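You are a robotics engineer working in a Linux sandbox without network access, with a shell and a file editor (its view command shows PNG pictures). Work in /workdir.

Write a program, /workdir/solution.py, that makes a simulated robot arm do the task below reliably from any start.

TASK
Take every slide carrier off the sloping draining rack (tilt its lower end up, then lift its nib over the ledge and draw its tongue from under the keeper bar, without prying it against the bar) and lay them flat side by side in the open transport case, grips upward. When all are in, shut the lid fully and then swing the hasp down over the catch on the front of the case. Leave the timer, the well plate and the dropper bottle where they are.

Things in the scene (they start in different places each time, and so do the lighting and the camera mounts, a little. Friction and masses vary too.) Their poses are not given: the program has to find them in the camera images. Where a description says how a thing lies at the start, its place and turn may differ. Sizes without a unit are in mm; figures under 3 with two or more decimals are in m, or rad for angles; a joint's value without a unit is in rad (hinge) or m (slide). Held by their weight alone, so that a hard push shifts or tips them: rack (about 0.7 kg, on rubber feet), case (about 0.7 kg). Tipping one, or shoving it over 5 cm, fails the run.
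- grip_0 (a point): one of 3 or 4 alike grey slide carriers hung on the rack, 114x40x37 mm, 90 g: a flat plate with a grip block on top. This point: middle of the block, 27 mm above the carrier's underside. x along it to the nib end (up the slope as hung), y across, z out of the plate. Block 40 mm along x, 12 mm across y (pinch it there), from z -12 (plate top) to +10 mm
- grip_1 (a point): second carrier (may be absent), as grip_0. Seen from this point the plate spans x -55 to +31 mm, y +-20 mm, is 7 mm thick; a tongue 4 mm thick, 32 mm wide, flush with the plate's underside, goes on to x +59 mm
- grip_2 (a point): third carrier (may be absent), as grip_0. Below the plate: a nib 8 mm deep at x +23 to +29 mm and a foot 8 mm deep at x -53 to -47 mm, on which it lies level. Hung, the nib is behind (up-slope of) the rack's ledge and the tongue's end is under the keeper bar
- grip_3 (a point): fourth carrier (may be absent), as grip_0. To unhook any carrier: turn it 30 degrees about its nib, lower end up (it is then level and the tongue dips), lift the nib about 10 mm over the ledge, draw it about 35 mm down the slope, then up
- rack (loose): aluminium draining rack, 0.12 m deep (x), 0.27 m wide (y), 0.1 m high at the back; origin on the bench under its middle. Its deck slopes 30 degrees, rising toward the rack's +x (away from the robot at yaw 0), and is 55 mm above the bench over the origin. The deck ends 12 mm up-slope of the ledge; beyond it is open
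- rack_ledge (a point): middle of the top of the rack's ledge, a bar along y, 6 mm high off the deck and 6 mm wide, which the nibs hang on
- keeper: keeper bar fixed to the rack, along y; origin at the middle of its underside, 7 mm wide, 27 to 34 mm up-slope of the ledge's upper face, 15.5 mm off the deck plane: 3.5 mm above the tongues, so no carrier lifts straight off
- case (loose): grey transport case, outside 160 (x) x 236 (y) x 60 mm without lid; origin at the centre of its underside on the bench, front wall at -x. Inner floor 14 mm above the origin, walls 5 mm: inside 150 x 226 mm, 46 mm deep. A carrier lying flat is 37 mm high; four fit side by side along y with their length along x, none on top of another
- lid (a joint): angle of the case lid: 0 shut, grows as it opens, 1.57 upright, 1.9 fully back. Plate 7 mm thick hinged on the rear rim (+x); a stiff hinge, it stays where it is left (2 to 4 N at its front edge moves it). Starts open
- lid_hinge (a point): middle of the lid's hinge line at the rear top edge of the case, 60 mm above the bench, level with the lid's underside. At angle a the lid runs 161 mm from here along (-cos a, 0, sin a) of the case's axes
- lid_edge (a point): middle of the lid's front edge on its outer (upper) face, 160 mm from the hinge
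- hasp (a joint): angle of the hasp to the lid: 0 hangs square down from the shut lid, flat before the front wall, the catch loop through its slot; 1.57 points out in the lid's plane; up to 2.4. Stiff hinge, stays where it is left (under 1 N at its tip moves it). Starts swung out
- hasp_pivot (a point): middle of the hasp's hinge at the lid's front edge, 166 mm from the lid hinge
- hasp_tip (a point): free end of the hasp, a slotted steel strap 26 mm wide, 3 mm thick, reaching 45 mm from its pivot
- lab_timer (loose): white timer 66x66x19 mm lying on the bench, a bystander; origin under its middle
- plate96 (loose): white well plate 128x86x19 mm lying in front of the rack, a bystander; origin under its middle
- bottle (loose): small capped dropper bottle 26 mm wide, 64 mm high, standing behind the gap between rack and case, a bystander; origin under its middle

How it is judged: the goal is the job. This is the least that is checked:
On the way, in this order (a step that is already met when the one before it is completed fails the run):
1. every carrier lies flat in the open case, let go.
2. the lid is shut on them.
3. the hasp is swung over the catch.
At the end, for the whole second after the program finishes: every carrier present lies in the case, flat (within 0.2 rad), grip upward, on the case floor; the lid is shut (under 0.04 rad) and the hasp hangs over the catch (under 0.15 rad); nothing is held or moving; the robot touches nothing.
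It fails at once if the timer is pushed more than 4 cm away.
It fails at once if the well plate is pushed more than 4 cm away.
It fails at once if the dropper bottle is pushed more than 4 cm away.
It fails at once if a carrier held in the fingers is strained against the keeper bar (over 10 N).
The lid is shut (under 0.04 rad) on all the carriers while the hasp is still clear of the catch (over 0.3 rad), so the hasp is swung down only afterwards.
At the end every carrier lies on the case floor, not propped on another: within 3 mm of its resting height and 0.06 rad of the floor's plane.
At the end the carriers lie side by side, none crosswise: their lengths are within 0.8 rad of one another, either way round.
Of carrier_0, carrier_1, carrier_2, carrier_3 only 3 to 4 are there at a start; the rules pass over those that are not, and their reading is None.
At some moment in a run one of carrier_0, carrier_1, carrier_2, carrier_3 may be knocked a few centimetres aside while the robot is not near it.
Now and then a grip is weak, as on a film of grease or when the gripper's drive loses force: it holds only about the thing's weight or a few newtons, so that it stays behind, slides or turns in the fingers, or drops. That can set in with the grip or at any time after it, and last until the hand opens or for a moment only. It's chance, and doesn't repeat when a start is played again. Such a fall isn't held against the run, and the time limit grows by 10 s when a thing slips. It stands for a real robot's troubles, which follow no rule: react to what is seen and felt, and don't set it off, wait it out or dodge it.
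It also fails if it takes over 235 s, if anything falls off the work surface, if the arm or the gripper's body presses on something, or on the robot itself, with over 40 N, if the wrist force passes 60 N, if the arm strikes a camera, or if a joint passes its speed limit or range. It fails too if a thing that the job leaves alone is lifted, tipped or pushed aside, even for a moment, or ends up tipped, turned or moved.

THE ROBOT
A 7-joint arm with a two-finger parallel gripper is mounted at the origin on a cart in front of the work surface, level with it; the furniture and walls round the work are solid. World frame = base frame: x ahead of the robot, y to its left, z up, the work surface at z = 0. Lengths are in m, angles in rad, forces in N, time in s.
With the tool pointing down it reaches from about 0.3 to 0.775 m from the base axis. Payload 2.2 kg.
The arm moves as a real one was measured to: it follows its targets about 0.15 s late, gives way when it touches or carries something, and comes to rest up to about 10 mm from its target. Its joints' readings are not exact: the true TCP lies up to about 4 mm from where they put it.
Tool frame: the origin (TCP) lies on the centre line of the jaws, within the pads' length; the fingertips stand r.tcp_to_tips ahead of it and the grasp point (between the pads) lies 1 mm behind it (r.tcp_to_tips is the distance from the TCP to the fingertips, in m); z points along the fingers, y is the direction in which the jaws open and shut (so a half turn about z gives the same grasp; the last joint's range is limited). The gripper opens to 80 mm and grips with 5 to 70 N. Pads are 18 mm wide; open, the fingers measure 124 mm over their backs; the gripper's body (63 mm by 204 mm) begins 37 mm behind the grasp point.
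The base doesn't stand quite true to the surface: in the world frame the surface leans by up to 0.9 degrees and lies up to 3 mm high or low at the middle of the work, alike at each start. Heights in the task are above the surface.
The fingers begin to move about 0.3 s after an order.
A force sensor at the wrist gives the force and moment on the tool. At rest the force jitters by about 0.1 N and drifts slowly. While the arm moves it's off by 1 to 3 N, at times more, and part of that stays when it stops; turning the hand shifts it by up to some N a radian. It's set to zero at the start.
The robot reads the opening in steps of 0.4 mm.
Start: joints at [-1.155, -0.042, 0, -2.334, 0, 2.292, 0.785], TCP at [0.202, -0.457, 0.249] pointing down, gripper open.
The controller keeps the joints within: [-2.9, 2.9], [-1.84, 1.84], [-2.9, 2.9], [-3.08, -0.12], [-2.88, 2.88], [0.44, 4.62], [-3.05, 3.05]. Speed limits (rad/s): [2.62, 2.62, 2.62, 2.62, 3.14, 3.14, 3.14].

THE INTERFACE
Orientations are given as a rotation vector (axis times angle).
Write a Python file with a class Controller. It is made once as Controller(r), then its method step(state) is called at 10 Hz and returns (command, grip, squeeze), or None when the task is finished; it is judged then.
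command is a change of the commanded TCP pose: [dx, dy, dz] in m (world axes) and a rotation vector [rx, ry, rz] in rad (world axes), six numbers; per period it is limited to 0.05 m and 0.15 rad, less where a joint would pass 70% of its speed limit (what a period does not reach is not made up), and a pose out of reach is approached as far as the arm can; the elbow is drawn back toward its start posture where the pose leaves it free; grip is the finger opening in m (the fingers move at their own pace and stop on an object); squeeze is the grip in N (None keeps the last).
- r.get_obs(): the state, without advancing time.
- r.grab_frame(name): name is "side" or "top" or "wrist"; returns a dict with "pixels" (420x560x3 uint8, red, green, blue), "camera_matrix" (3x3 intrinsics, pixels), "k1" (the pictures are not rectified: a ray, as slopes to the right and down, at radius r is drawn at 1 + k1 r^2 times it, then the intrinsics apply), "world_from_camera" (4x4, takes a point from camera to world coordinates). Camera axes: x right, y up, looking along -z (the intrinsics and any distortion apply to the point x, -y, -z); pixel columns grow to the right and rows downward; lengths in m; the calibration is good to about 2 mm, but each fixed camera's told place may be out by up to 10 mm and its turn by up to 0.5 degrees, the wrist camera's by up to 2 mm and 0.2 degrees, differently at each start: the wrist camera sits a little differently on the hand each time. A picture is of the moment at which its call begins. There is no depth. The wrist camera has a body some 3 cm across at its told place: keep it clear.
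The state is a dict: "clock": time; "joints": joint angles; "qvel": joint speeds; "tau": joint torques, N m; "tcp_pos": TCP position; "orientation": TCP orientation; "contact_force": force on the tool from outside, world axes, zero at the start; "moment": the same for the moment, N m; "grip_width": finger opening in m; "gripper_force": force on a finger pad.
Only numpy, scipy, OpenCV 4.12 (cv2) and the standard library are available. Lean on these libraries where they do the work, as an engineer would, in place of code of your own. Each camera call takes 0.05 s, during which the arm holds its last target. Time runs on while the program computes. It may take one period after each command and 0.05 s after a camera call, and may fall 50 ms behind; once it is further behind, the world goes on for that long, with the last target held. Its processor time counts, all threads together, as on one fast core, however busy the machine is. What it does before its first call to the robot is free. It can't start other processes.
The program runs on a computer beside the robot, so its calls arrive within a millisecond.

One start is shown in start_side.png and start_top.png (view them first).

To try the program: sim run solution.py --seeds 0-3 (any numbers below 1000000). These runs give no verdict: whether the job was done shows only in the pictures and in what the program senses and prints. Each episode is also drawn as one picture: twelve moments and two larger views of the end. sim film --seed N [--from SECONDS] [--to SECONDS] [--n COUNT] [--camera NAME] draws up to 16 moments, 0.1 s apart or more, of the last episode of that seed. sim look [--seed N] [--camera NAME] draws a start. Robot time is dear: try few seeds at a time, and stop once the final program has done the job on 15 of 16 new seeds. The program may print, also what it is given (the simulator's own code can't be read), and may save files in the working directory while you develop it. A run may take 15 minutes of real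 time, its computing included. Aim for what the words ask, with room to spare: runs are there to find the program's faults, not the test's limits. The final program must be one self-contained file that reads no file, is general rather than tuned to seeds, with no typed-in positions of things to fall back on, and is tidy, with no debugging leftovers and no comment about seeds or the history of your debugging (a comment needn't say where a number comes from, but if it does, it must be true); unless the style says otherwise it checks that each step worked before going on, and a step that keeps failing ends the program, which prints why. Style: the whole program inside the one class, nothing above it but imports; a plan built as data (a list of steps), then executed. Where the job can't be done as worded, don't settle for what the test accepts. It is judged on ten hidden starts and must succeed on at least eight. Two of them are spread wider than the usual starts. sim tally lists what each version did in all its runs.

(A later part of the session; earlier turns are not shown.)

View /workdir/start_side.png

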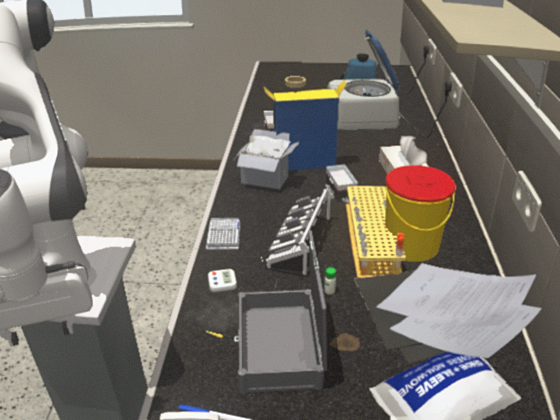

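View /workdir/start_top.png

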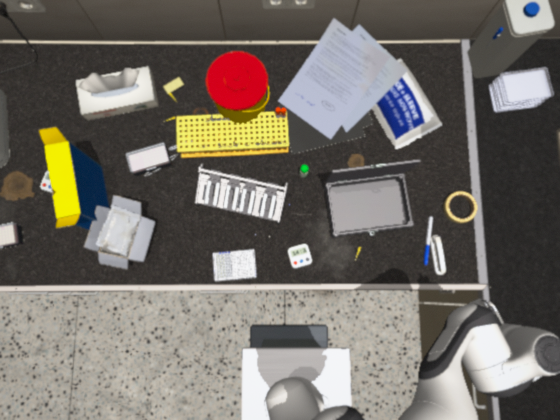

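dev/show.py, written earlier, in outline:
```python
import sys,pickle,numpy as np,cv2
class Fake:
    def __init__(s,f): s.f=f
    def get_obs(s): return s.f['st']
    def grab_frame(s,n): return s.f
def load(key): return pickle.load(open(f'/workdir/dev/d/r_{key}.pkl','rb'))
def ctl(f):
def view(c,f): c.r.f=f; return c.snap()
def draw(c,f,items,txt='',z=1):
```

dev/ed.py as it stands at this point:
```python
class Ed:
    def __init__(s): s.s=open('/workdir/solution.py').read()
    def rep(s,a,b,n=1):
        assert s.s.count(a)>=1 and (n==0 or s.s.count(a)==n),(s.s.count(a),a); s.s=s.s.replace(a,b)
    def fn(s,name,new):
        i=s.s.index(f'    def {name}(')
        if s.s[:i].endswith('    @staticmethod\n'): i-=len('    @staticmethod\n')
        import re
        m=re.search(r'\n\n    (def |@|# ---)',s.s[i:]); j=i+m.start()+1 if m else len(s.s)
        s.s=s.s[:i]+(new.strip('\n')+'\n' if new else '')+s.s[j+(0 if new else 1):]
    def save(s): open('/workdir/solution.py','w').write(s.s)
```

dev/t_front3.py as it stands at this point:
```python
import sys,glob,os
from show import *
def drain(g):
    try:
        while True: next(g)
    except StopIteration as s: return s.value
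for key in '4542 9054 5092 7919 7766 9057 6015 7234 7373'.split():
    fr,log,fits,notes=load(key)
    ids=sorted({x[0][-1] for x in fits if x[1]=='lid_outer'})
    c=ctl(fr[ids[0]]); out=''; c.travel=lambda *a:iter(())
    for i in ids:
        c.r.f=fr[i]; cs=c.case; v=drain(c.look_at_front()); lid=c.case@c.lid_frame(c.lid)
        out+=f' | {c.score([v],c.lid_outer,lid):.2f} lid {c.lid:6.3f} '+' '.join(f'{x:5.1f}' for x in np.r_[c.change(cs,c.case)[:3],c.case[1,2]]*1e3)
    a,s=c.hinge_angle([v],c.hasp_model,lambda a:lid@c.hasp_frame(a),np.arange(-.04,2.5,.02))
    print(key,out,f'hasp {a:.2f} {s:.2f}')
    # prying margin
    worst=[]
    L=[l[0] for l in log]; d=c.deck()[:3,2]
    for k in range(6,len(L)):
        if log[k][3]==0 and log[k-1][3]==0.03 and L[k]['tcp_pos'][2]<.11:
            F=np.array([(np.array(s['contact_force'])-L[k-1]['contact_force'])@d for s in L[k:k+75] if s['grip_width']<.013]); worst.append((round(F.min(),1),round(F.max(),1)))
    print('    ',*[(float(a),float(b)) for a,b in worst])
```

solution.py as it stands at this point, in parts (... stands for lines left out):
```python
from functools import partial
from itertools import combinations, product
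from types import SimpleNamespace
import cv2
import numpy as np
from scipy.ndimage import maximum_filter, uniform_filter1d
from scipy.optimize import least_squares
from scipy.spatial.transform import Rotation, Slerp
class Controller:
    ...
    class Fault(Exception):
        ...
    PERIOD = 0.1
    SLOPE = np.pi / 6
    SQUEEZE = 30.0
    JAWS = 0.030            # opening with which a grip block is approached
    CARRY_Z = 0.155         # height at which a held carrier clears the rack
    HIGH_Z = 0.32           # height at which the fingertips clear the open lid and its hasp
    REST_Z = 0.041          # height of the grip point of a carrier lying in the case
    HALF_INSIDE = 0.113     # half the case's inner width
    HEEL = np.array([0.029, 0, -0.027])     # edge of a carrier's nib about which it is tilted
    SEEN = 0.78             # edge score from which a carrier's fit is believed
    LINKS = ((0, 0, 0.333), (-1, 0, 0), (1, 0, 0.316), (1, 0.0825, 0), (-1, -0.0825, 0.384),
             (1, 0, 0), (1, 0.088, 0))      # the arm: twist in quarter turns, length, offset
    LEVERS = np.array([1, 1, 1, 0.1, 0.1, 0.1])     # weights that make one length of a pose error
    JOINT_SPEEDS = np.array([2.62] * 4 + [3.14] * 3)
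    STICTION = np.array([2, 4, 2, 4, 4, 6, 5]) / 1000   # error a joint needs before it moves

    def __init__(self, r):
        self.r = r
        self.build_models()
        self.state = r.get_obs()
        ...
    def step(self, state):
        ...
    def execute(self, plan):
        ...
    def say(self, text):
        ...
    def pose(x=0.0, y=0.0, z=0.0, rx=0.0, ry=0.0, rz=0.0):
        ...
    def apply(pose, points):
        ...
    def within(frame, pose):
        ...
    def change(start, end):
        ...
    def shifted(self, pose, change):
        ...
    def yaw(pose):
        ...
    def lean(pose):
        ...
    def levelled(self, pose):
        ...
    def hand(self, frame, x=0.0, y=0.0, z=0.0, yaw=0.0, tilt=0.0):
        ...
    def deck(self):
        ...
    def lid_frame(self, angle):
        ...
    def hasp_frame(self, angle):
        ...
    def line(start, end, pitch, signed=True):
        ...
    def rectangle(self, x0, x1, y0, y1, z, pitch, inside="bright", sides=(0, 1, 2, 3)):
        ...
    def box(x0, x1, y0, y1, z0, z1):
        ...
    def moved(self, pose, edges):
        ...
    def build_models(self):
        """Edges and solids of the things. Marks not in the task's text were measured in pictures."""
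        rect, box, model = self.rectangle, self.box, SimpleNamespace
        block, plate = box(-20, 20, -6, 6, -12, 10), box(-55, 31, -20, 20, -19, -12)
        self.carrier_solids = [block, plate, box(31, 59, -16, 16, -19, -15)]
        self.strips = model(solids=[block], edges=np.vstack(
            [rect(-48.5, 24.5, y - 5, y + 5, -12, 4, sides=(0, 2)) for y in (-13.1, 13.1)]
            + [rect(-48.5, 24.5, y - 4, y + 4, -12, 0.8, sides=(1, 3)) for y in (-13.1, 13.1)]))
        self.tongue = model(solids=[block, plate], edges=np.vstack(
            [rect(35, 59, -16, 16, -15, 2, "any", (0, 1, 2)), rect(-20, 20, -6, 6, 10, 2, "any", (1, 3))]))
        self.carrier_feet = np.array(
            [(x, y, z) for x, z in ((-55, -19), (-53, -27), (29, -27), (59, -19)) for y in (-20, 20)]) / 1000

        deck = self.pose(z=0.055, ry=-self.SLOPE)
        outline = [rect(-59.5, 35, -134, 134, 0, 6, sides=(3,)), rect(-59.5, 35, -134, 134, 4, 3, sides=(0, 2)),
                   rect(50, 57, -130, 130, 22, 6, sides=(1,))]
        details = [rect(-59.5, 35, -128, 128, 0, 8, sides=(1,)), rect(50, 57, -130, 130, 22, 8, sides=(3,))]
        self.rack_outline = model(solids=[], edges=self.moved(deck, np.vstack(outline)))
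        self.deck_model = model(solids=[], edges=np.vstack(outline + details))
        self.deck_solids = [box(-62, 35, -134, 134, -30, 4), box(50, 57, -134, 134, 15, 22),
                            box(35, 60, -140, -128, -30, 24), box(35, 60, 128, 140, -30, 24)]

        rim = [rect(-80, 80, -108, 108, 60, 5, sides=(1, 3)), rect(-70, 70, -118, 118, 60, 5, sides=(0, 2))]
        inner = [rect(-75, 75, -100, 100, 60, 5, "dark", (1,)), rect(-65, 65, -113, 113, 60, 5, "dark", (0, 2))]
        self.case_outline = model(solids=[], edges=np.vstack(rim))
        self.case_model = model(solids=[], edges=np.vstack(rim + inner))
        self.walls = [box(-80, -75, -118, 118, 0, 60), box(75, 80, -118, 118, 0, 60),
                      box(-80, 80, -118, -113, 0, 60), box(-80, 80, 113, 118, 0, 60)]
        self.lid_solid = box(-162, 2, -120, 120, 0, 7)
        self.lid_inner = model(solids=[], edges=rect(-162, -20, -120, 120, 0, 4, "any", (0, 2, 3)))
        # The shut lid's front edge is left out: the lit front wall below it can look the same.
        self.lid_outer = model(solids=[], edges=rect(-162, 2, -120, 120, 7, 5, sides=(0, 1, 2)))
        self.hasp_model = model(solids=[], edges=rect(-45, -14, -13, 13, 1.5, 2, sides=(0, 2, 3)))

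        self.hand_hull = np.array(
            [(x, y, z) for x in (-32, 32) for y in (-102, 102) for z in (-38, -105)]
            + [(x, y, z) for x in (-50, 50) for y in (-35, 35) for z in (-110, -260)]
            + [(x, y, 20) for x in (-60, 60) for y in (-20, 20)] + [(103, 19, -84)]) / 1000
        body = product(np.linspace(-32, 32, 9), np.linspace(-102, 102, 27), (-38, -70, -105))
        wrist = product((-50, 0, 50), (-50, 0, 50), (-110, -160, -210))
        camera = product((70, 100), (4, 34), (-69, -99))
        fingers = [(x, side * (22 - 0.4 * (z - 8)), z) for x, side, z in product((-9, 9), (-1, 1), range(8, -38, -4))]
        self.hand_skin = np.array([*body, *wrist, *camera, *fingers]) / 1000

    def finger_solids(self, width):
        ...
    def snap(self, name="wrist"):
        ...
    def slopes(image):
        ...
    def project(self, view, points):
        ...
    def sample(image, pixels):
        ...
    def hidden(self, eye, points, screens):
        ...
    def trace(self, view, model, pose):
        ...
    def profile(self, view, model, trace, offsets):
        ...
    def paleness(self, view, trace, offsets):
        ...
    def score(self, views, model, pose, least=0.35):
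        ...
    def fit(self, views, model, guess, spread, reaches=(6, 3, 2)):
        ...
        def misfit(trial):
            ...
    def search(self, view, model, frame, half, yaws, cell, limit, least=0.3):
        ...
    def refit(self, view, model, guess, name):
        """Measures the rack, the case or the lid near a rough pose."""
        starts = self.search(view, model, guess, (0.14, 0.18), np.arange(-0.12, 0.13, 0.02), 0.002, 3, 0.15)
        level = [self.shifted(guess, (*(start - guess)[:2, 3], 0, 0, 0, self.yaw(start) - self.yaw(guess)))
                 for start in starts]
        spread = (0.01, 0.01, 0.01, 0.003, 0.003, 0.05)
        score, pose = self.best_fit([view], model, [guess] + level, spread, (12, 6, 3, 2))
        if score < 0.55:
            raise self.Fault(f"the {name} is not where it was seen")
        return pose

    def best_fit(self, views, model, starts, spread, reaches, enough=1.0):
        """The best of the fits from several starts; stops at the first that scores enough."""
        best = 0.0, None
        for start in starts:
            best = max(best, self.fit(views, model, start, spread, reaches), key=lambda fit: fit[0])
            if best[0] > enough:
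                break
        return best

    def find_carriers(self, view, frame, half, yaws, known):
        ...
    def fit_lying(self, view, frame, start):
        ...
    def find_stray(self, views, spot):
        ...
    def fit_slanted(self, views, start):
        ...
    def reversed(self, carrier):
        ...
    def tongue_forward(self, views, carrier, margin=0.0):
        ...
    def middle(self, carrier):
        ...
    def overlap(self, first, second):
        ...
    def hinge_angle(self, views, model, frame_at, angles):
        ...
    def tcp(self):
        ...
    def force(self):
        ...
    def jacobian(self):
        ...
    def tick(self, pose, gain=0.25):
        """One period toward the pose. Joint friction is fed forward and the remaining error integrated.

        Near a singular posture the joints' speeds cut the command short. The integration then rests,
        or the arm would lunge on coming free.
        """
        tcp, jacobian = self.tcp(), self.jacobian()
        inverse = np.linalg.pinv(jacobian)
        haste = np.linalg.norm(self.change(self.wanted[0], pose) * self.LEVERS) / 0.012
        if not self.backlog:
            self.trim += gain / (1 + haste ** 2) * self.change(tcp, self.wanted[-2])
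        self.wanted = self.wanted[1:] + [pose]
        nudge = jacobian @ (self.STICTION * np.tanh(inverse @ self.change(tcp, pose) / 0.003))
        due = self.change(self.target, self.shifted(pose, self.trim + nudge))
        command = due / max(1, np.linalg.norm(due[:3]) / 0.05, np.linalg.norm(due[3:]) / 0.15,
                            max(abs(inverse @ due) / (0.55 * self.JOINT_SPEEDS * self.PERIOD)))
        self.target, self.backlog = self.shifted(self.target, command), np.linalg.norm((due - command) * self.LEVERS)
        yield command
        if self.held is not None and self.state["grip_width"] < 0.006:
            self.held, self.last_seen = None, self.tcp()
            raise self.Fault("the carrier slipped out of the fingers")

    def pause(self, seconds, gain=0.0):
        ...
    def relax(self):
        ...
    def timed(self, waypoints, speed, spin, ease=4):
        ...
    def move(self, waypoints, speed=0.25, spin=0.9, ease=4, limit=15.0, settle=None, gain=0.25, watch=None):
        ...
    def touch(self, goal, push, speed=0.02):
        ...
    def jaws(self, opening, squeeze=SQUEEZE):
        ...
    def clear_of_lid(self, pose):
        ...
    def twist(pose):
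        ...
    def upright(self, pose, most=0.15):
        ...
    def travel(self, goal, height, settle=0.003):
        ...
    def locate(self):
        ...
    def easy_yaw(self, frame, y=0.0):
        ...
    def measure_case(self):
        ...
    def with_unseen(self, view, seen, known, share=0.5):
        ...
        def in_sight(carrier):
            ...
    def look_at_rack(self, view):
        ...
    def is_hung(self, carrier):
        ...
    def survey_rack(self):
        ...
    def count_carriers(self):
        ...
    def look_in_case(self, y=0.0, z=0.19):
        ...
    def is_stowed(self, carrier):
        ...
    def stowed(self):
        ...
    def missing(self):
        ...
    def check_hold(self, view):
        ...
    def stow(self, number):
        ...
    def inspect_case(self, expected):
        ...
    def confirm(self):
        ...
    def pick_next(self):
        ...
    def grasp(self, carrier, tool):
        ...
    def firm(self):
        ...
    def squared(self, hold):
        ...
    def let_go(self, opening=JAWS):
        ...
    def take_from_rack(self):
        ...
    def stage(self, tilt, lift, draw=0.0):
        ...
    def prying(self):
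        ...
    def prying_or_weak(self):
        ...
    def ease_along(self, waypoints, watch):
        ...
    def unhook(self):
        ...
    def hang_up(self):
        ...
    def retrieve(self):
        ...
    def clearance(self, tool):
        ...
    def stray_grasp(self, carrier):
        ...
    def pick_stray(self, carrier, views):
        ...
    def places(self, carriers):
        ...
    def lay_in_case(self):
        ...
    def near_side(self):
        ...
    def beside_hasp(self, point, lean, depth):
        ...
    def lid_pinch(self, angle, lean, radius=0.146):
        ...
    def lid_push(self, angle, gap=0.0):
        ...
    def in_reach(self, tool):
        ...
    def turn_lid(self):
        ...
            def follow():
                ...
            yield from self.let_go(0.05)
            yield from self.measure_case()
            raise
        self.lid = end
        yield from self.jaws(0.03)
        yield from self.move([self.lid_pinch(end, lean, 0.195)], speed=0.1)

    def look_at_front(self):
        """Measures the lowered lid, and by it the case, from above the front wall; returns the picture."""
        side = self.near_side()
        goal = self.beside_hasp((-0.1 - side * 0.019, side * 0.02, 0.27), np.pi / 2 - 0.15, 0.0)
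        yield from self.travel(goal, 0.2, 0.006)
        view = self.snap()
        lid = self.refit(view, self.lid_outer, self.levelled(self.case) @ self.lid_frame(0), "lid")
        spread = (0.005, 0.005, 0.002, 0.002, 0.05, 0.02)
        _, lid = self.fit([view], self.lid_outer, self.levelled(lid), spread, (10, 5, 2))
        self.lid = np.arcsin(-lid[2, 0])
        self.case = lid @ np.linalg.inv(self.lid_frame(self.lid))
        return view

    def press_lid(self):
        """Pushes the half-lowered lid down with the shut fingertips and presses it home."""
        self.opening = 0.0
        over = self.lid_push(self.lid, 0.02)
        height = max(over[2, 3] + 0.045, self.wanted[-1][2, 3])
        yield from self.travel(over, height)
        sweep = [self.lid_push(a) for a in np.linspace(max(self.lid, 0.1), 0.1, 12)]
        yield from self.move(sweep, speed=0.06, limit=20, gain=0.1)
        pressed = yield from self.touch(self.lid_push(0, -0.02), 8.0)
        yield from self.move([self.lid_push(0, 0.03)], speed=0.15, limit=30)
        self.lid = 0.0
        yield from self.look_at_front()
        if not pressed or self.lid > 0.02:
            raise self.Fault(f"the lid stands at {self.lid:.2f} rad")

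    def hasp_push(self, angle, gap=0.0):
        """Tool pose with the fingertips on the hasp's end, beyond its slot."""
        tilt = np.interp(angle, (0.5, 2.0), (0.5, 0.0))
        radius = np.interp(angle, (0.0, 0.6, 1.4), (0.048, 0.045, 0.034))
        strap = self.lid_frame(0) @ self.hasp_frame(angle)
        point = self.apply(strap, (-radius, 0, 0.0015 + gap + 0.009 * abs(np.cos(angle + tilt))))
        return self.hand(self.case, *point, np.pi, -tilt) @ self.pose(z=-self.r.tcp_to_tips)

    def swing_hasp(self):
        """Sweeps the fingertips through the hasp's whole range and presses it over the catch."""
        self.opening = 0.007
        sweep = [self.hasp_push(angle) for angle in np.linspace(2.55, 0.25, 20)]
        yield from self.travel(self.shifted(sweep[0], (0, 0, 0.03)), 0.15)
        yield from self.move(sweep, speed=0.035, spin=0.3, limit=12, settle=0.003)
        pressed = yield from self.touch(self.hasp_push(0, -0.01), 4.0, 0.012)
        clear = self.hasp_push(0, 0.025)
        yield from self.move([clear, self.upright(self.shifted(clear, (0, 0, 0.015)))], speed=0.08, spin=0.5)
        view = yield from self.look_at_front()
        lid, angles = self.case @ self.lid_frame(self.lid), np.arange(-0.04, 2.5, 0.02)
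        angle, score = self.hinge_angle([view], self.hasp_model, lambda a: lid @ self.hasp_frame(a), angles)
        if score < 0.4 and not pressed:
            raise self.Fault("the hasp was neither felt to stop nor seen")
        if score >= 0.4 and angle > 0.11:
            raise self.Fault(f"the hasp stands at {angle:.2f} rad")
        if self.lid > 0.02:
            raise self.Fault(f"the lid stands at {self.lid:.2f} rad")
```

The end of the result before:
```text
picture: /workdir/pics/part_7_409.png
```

```bash
cd /workdir/dev; python3 - <<'E'
from show import *
fr,log,fits,notes=load('9893')
for l in log[::45]: print(f"{l[0]['clock']:.0f}",(l[2]*1e3).round(),np.round(l[0]['joints'],1))
from ed import Ed
e=Ed()
e.rep('''            self.trim += gain / (1 + haste ** 2) * self.change(tcp, self.wanted[-2])
''','''            trim = self.trim + gain / (1 + haste ** 2) * self.change(tcp, self.wanted[-2])
            self.trim = np.clip(trim, -self.SAG, self.SAG)
            self.target = self.shifted(self.target, self.trim - trim)   # the rest is motion the arm left out
''')
e.rep('''    JOINT_SPEEDS =''','''    SAG = np.array([0.008] * 3 + [0.02] * 3)        # most pose error that is put down to the arm's sag
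    JOINT_SPEEDS =''')
e.rep('''        score, pose = self.best_fit([view], model, [guess] + level, spread, (12, 6, 3, 2))
''','''        score, pose = self.fit_near_or_far(view, model, [guess] + level, spread)
''')
e.rep('''    def best_fit(self''','''    def fit_near_or_far(self, view, model, starts, spread):
        """The better of a short and a long reach for the edges; the long one can stray onto clutter."""
        return max((self.best_fit([view], model, starts, spread, reaches) for reaches in ((3, 2), (12, 6, 3, 2))),
                   key=lambda fit: fit[0])

    def best_fit(self''')
e.rep('''        spread = (0.005, 0.005, 0.002, 0.002, 0.05, 0.02)
        _, lid = self.fit([view], self.lid_outer, self.levelled(lid), spread, (10, 5, 2))
''','''        spread = (0.005, 0.005, 0.002, 0.002, 0.05, 0.02)
        _, lid = self.fit_near_or_far(view, self.lid_outer, [self.levelled(lid)], spread)
''')
e.save()
E
sed -i "s/^for key in .*/for key in '3024 9893 4288 4542 9054 5092 7919 7766 9057 6015 7234 7373 8126 4171 929 8076 5572 3886 7725'.split():/; /# prying margin/,\$d" t_front3.py; python3 t_front3.py
```

```text
0 [0. 0. 0. 0. 0. 0.] [-1.2 -0.   0.  -2.3 -0.   2.3  0.8]
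5 [ -1.   2.   2. -10.  -1.  58.] [-0.5 -0.3  0.  -2.4 -0.1  2.2 -2. ]
10 [  4.   3.  -2.   1. -51.  14.] [ 0.4  0.1 -0.5 -2.7 -0.9  3.2 -1.5]
15 [  -6.    2.    1.    8. -138.   26.] [ 0.4  0.4 -0.3 -2.7 -0.1  3.6 -2.1]
20 [  -4.    3.   -6.   27. -101.   17.] [ 0.1  0.3 -0.1 -2.4  0.   2.6 -2.3]
24 [ -10.    0.    0.    5. -125.   11.] [-0.1  0.1 -0.2 -2.5  0.1  2.6 -2.6]
29 [  -7.    0.   -4.   21. -129.    8.] [-0.5  0.5  0.  -2.1 -0.   2.6 -3. ]
34 [  -8.    1.   -1.   27. -115.    6.] [-0.6  0.2  0.1 -2.3  0.1  2.5 -3. ]
39 [  -9.    2.  -20.   26. -230.   35.] [-0.3  0.4  0.4 -2.4 -2.2  3.  -0.2]
44 [ -15.    0.  -12.   20. -197.   26.] [-0.4  0.3  0.6 -2.4 -0.4  2.7 -1.9]
48 [ -17.   -0.  -11.   35. -231.   16.] [-0.1  0.  -0.  -2.5  0.   2.6 -2.5]
53 [ -10.   -2.  -17.   64. -232.   11.] [-0.4  0.4 -0.  -2.2  0.   2.7 -3. ]
58 [ -14.   -0.  -13.   69. -219.    1.] [-0.4  0.4 -0.  -2.2  0.   2.6 -3. ]
63 [ -12.    2.  -29.   36. -323.   31.] [ 0.1  0.3  0.1 -2.4 -2.   3.  -0.2]
68 [ -20.   -3.  -23.   30. -289.   34.] [-0.2  0.3  0.4 -2.4 -0.8  2.9 -1.4]
72 [ -20.   -0.  -21.   52. -329.   15.] [ 0.1  0.2  0.2 -2.5 -0.1  2.7 -2. ]
77 [ -17.   -1.  -26.   97. -295.   -4.] [-0.3  0.3 -0.1 -2.3  0.   2.6 -2.9]
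82 [ -17.   -1.  -22.   92. -302.    1.] [-0.3  0.4 -0.  -2.3  0.   2.7 -2.9]
87 [ -15.    3.  -34.   33. -391.   33.] [ 0.5  0.3 -0.1 -2.4 -1.7  3.  -0.4]
91 [ -21.   -3.  -28.   22. -390.   49.] [ 0.2  0.4  0.1 -2.3 -1.8  3.  -0.3]
96 [ -23.   -0.  -28.   61. -388.   14.] [ 0.2  0.4  0.2 -2.2 -0.1  2.6 -1.9]
101 [ -25.   -2.  -27.   59. -378.   13.] [-0.1  0.  -0.2 -2.6  0.1  2.7 -2.8]
105 [ -16.   -3.  -35.  105. -373.    4.] [-0.2  0.4 -0.1 -2.4  0.1  2.8 -2.9]
111 [ -18.   -2.  -30.   70. -380.   10.] [-0.4 -0.  -0.  -2.4  0.1  2.4 -2.8]
115 [ -18.   -4.  -33. -378. -106.   28.] [-0.3  0.3  0.1 -2.  -0.   2.2 -1.1]
120 [ -22.    0.  -30. -351. -139.   21.] [-0.3  0.   0.1 -2.5  0.9  2.9 -2.2]
124 [ -19.   -3.  -32. -367.  -97.   33.] [-0.4  0.1  0.1 -2.2 -0.   2.4 -1.2]
129 [ -18.   -1.  -37. -356. -132.   13.] [-0.4  0.2  0.  -2.6 -0.   2.8 -1.3]
133 [ -20.   -2.  -33. -239.  178.  -67.] [-0.1  0.1 -0.3 -2.7  0.3  3.1 -0.3]
138 [ -15.   -4.  -36. -169.  289.  -18.] [-1.5  0.7  1.  -2.5  1.   3.2 -1.4]
142 [ -24.   -3.  -25. -191.  371.  -17.] [-0.8  0.3  0.2 -2.6  0.2  2.9 -0.3]
3024  | 0.71 lid  0.059   1.8  -0.9  -2.2  -1.2 | 0.76 lid  0.072   0.4   0.1  -0.1  -1.1 hasp -0.04 0.50
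9893  | 0.80 lid -0.014  11.5  -2.4  -0.1   0.0 | 0.82 lid -0.014   0.5   0.1   0.2   0.1 hasp -0.04 0.72
4288  | 0.80 lid -0.012   3.8  -1.6  -1.1  -0.2 | 0.83 lid -0.008   0.7  -0.3  -0.2  -0.2 hasp -0.04 0.82
4542  | 0.80 lid -0.011   0.7  -0.5  -1.2   0.1 | 0.80 lid -0.008  -0.7   0.2  -1.5  -0.1 hasp 0.08 0.80
9054  | 0.81 lid -0.012   3.4  -0.2  -0.4  -0.1 | 0.74 lid -0.009   0.4   0.3  -1.6  -0.4 hasp 0.04 0.76
5092  | 0.81 lid -0.009  -3.1   1.3  -1.2  -0.2 | 0.84 lid -0.008  -0.9  -0.2  -1.4  -0.1 hasp -0.04 0.79
7919  | 0.85 lid -0.010  -3.2   2.7  -0.4   0.0 | 0.85 lid -0.010  -0.6   0.0  -1.4   0.1 hasp 0.02 0.81
7766  | 0.80 lid -0.010   0.9  -2.2  -1.3  -0.4 | 0.81 lid -0.008   6.5  -0.9  -1.2  -0.6 hasp -0.04 0.80
9057  | 0.83 lid -0.013   4.1  -0.6  -0.5  -0.3 | 0.84 lid -0.011  -0.6   0.4  -1.3  -0.4 hasp 0.08 0.87
6015  | 0.81 lid -0.013  -0.9   1.3  -0.5  -0.5 | 0.80 lid -0.016   0.8  -1.0   0.6  -0.2 hasp -0.04 0.79
7234  | 0.81 lid -0.013  -1.5   0.4  -0.3   0.1 | 0.83 lid -0.011  -0.7   0.1  -1.2  -0.1 hasp 0.04 0.78
7373  | 0.81 lid -0.011  -0.5   1.0  -0.6  -0.4 | 0.84 lid -0.008  -0.4   0.2  -1.5  -0.3 hasp 0.02 0.72
8126  | 0.72 lid -0.009   0.6   0.3  -1.3  -0.3 | 0.72 lid -0.006  -0.5   0.1  -1.5  -0.3 hasp 0.00 0.82
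4171  | 0.80 lid -0.015   0.3   2.2  -1.1  -0.6 | 0.80 lid -0.013  -0.5  -0.1  -1.4  -0.5 hasp -0.02 0.75
929  | 0.81 lid -0.012   2.4  -1.5  -0.5  -0.1 | 0.83 lid -0.012  -0.7   0.1  -1.3  -0.2 hasp -0.02 0.76
8076  | 0.81 lid -0.003  -0.8   1.8  -2.2  -0.4 | 0.83 lid -0.007  -0.6  -0.1  -0.7  -0.3 hasp -0.02 0.77
5572  | 0.80 lid -0.007  -2.4   4.3  -0.8   0.2 | 0.81 lid -0.008  -0.2  -0.7  -1.0   0.1 hasp -0.02 0.79
3886  | 0.81 lid -0.013  -0.0   0.7  -1.0  -0.3 | 0.81 lid -0.013  -0.8  -0.1  -1.4  -0.5 hasp -0.02 0.79
7725  | 0.82 lid -0.014  -1.4   3.5  -1.1  -0.5 | 0.84 lid -0.010  -0.8  -0.1  -1.4  -0.5 hasp -0.04 0.72
```

```bash
cd /workdir/dev; cat > t_front4.py <<'E'
from show import *
def drain(g):
    try:
        while True: next(g)
    except StopIteration as s: return s.value
fr,log,fits,notes=load('3024'); ims=[]
c=ctl(fr[34]); c.travel=lambda *a:iter(()); of=c.fit; F=[]
def fit(v,m,g,sp,r):
    o=of(v,m,g,sp,r); F.append(o); print(r,f'{o[0]:.2f}',(o[1][:3,3]*1e3).round(1),f'yaw {c.yaw(o[1]):.3f} pitch {-o[1][2,0]:.3f}  from',(g[:3,3]*1e3).round(1),f'{c.yaw(g):.3f}'); return o
c.fit=fit
for i in (34,35):
    c.r.f=fr[i]; drain(c.look_at_front()); im=draw(c,fr[i],[('lid_outer',1,c.case@c.lid_frame(c.lid))],'',3); ims.append(im[780:1080,650:1400]); print()
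sheet(ims,1)
E
python3 t_front4.py
```

View /workdir/m.png

```text
(3, 2) 0.66 [ 552.6 -245.3   57.5] yaw 0.037 pitch -0.001  from [ 550.3 -249.8   59.8] -0.023
(3, 2) 0.66 [ 548.4 -245.5   64.2] yaw 0.052 pitch 0.000  from [ 554.4 -247.9   59.8] 0.057
(3, 2) 0.42 [ 549.1 -279.    65.6] yaw 0.051 pitch 0.001  from [ 555.6 -279.9   59.8] 0.057
(3, 2) 0.56 [ 549.1 -197.7   59.3] yaw 0.048 pitch -0.000  from [ 551.6 -195.8   59.8] 0.057
(12, 6, 3, 2) 0.64 [ 547.5 -245.1   65.3] yaw 0.050 pitch 0.000  from [ 550.3 -249.8   59.8] -0.023
(12, 6, 3, 2) 0.65 [ 547.7 -245.1   65. ] yaw 0.051 pitch 0.001  from [ 554.4 -247.9   59.8] 0.057
(12, 6, 3, 2) 0.42 [ 549.1 -279.    65.5] yaw 0.051 pitch 0.001  from [ 555.6 -279.9   59.8] 0.057
(12, 6, 3, 2) 0.55 [ 549.1 -197.8   59.4] yaw 0.046 pitch -0.000  from [ 551.6 -195.8   59.8] 0.057
(3, 2) 0.63 [ 552.1 -244.8   58.4] yaw 0.049 pitch -0.023  from [ 552.6 -245.3   57.5] 0.037
(12, 6, 3, 2) 0.71 [ 552.1 -244.8   57.6] yaw 0.051 pitch 0.059  from [ 552.6 -245.3   57.5] 0.037

(3, 2) 0.68 [ 552.6 -244.6   57.7] yaw 0.049 pitch -0.001  from [ 552.1 -244.7   57.6] 0.051
(3, 2) 0.70 [ 552.8 -244.5   57.5] yaw 0.049 pitch -0.001  from [ 554.  -242.6   57.6] 0.051
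(3, 2) 0.58 [ 550.5 -198.4   57.8] yaw 0.046 pitch -0.000  from [ 551.6 -196.7   57.6] 0.051
(3, 2) 0.41 [ 553.  -279.4   59.6] yaw 0.048 pitch 0.000  from [ 555.9 -280.6   57.6] 0.051
(12, 6, 3, 2) 0.68 [ 552.6 -244.6   57.7] yaw 0.049 pitch -0.001  from [ 552.1 -244.7   57.6] 0.051
(12, 6, 3, 2) 0.68 [ 552.7 -244.6   57.6] yaw 0.049 pitch -0.001  from [ 554.  -242.6   57.6] 0.051
(12, 6, 3, 2) 0.58 [ 550.5 -198.4   57.8] yaw 0.046 pitch -0.000  from [ 551.6 -196.7   57.6] 0.051
(12, 6, 3, 2) 0.43 [ 547.8 -279.2   67.3] yaw 0.046 pitch 0.000  from [ 555.9 -280.6   57.6] 0.051
(3, 2) 0.69 [ 552.2 -244.5   58.5] yaw 0.049 pitch -0.017  from [ 552.8 -244.5   57.5] 0.049
(12, 6, 3, 2) 0.76 [ 552.5 -244.5   57.5] yaw 0.053 pitch 0.072  from [ 552.8 -244.5   57.5] 0.049
```

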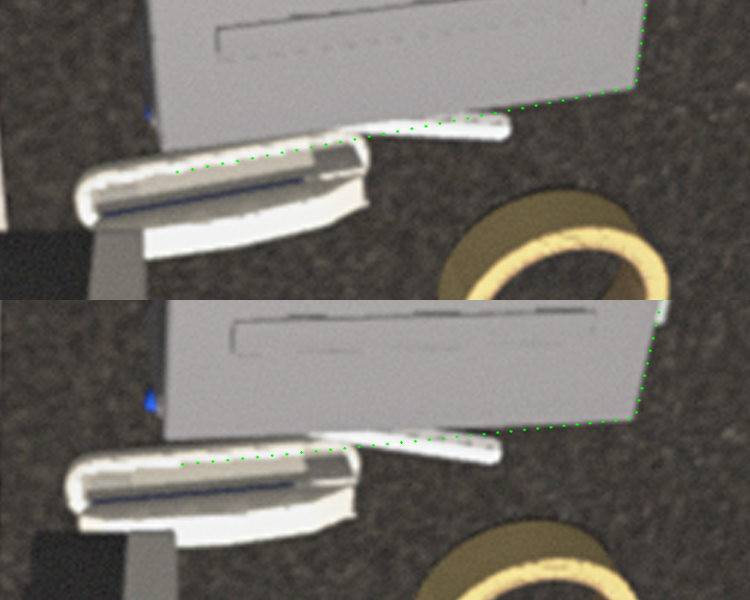

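```bash
cd /workdir/dev; python3 - <<'E'
from ed import Ed
e=Ed()
e.rep('rect(-162, 2, -120, 120, 7, 5, sides=(0, 1, 2)))','rect(-162, 2, -120, 120, 7, 5, "any", (0, 1, 2)))')
e.fn('look_at_front','''
    def look_at_front(self):
        """Measures the case by its lowered lid, from above the front wall; returns the picture."""
        side = self.near_side()
        goal = self.beside_hasp((-0.1 - side * 0.019, side * 0.02, 0.27), np.pi / 2 - 0.15, 0.0)
        yield from self.travel(goal, 0.2, 0.006)
        view, hinge = self.snap(), self.lid_frame(0)
        lid = self.refit(view, self.lid_outer, self.levelled(self.case) @ hinge, "lid")
        self.case = self.levelled(lid) @ np.linalg.inv(hinge)
        return view
''')
e.fn('press_lid','''
    def press_lid(self):
        """Pushes the half-lowered lid down with the shut fingertips and presses it home.

        Touch and sight each give its angle only roughly, so it counts as ajar when both say so.
        """
        self.opening = 0.0
        over = self.lid_push(self.lid, 0.02)
        height = max(over[2, 3] + 0.045, self.wanted[-1][2, 3])
        yield from self.travel(over, height)
        sweep = [self.lid_push(a) for a in np.linspace(max(self.lid, 0.1), 0.1, 12)]
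        yield from self.move(sweep, speed=0.06, limit=20, gain=0.1)
        if not (yield from self.touch(self.lid_push(0, -0.02), 8.0)):
            raise self.Fault("the fingertips did not meet the lid")
        self.lid = felt = max(0.0, self.change(self.lid_push(0), self.tcp())[2] / 0.14)
        yield from self.move([self.lid_push(felt, 0.03)], speed=0.15, limit=30)
        view = yield from self.look_at_front()
        spread = (0.005, 0.005, 0.002, 0.002, 0.05, 0.02)
        _, lid = self.fit_near_or_far(view, self.lid_outer, [self.case @ self.lid_frame(0)], spread)
        seen = np.arcsin(-lid[2, 0])
        if min(felt, seen) > 0.02:
            raise self.Fault(f"the lid is ajar: {felt:.2f} rad by touch, {seen:.2f} rad by sight")
''')
e.rep("lid, angles = self.case @ self.lid_frame(self.lid),","lid, angles = self.case @ self.lid_frame(0),")
e.rep('''        if self.lid > 0.02:
            raise self.Fault(f"the lid stands at {self.lid:.2f} rad")
''','')
e.save()
s=open('t_front3.py').read()
s=s.replace("lid=c.case@c.lid_frame(c.lid)","lid=c.case@c.lid_frame(0); c.lid=-c.fit_near_or_far(v,c.lid_outer,[lid],(0.005,0.005,0.002,0.002,0.05,0.02))[1][2,0]")
open('t_front3.py','w').write(s)
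E
python3 t_front3.py; tail -22 ../solution.py
```

```text
3024  | 0.95 lid  0.016   1.1  -0.9  -0.6   0.0 | 0.94 lid -0.017   1.2   0.3  -1.4   0.0 hasp -0.02 0.74
9893  | 0.96 lid -0.014  11.9  -2.1  -0.9   0.0 | 0.96 lid -0.014   0.5   0.1   0.1   0.0 hasp -0.04 0.75
4288  | 0.96 lid -0.010   4.2  -1.5  -2.1   0.0 | 0.96 lid -0.008   0.4  -0.3   0.2   0.0 hasp -0.04 0.84
4542  | 0.96 lid -0.011   1.1  -0.5  -2.0   0.0 | 0.96 lid -0.008  -0.7   0.2  -1.3   0.0 hasp 0.08 0.80
9054  | 0.92 lid -0.012   3.8  -0.1  -1.0   0.0 | 0.94 lid -0.010   0.2   0.2  -1.5   0.0 hasp -0.02 0.78
5092  | 0.96 lid -0.010  -2.5   1.3  -1.7   0.0 | 0.96 lid -0.008  -1.2  -0.2  -1.5   0.0 hasp -0.04 0.80
7919  | 0.93 lid -0.010  -2.8   2.8  -1.1   0.0 | 0.91 lid -0.009  -0.5   0.0  -1.3   0.0 hasp 0.02 0.80
7766  | 0.96 lid -0.009   1.2  -2.1  -1.8   0.0 | 0.96 lid -0.008   5.7  -1.0  -1.4   0.0 hasp 0.00 0.64
9057  | 0.96 lid -0.012   4.1  -0.5  -1.1   0.0 | 0.96 lid -0.011  -0.3   0.4  -1.4   0.0 hasp 0.08 0.87
6015  | 0.97 lid -0.013  -0.3   1.2  -1.5   0.0 | 0.96 lid -0.017   0.8  -0.9   0.4   0.0 hasp -0.04 0.79
7234  | 0.96 lid -0.013  -1.0   0.5  -1.2   0.0 | 0.96 lid -0.011  -0.8   0.1  -1.1   0.0 hasp 0.04 0.78
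7373  | 0.97 lid -0.010  -0.2   1.0  -1.3   0.0 | 0.96 lid -0.008  -0.4   0.2  -1.4   0.0 hasp 0.02 0.72
8126  | 0.95 lid -0.006   0.9   0.3  -1.7   0.0 | 0.95 lid -0.006  -0.6   0.1  -1.4   0.0 hasp -0.02 0.82
4171  | 0.96 lid -0.013   0.8   1.9  -2.2   0.0 | 0.96 lid -0.012  -0.7   0.1  -1.2   0.0 hasp -0.02 0.76
929  | 0.96 lid -0.013   2.5  -1.4  -1.1   0.0 | 0.96 lid -0.012  -0.4   0.1  -1.5   0.0 hasp -0.02 0.76
8076  | 0.96 lid -0.003  -0.9   1.6  -2.1   0.0 | 0.96 lid -0.007  -0.3  -0.0  -1.3   0.0 hasp -0.02 0.77
5572  | 0.96 lid -0.007  -2.2   4.3  -1.3   0.0 | 0.96 lid -0.008  -0.1  -0.7  -1.1   0.0 hasp -0.02 0.80
3886  | 0.96 lid -0.012   0.4   0.6  -1.8   0.0 | 0.96 lid -0.013  -0.7  -0.1  -1.4   0.0 hasp -0.02 0.80
7725  | 0.96 lid -0.012  -0.9   3.5  -2.0   0.0 | 0.96 lid -0.009  -0.9  -0.2  -1.2   0.0 hasp -0.02 0.72
        tilt = np.interp(angle, (0.5, 2.0), (0.5, 0.0))
        radius = np.interp(angle, (0.0, 0.6, 1.4), (0.048, 0.045, 0.034))
        strap = self.lid_frame(0) @ self.hasp_frame(angle)
        point = self.apply(strap, (-radius, 0, 0.0015 + gap + 0.009 * abs(np.cos(angle + tilt))))
        return self.hand(self.case, *point, np.pi, -tilt) @ self.pose(z=-self.r.tcp_to_tips)

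    def swing_hasp(self):
        """Sweeps the fingertips through the hasp's whole range and presses it over the catch."""
        self.opening = 0.007
        sweep = [self.hasp_push(angle) for angle in np.linspace(2.55, 0.25, 20)]
        yield from self.travel(self.shifted(sweep[0], (0, 0, 0.03)), 0.15)
        yield from self.move(sweep, speed=0.035, spin=0.3, limit=12, settle=0.003)
        pressed = yield from self.touch(self.hasp_push(0, -0.01), 4.0, 0.012)
        clear = self.hasp_push(0, 0.025)
        yield from self.move([clear, self.upright(self.shifted(clear, (0, 0, 0.015)))], speed=0.08, spin=0.5)
        view = yield from self.look_at_front()
        lid, angles = self.case @ self.lid_frame(0), np.arange(-0.04, 2.5, 0.02)
        angle, score = self.hinge_angle([view], self.hasp_model, lambda a: lid @ self.hasp_frame(a), angles)
        if score < 0.4 and not pressed:
            raise self.Fault("the hasp was neither felt to stop nor seen")
        if score >= 0.4 and angle > 0.11:
            raise self.Fault(f"the hasp stands at {angle:.2f} rad")
```

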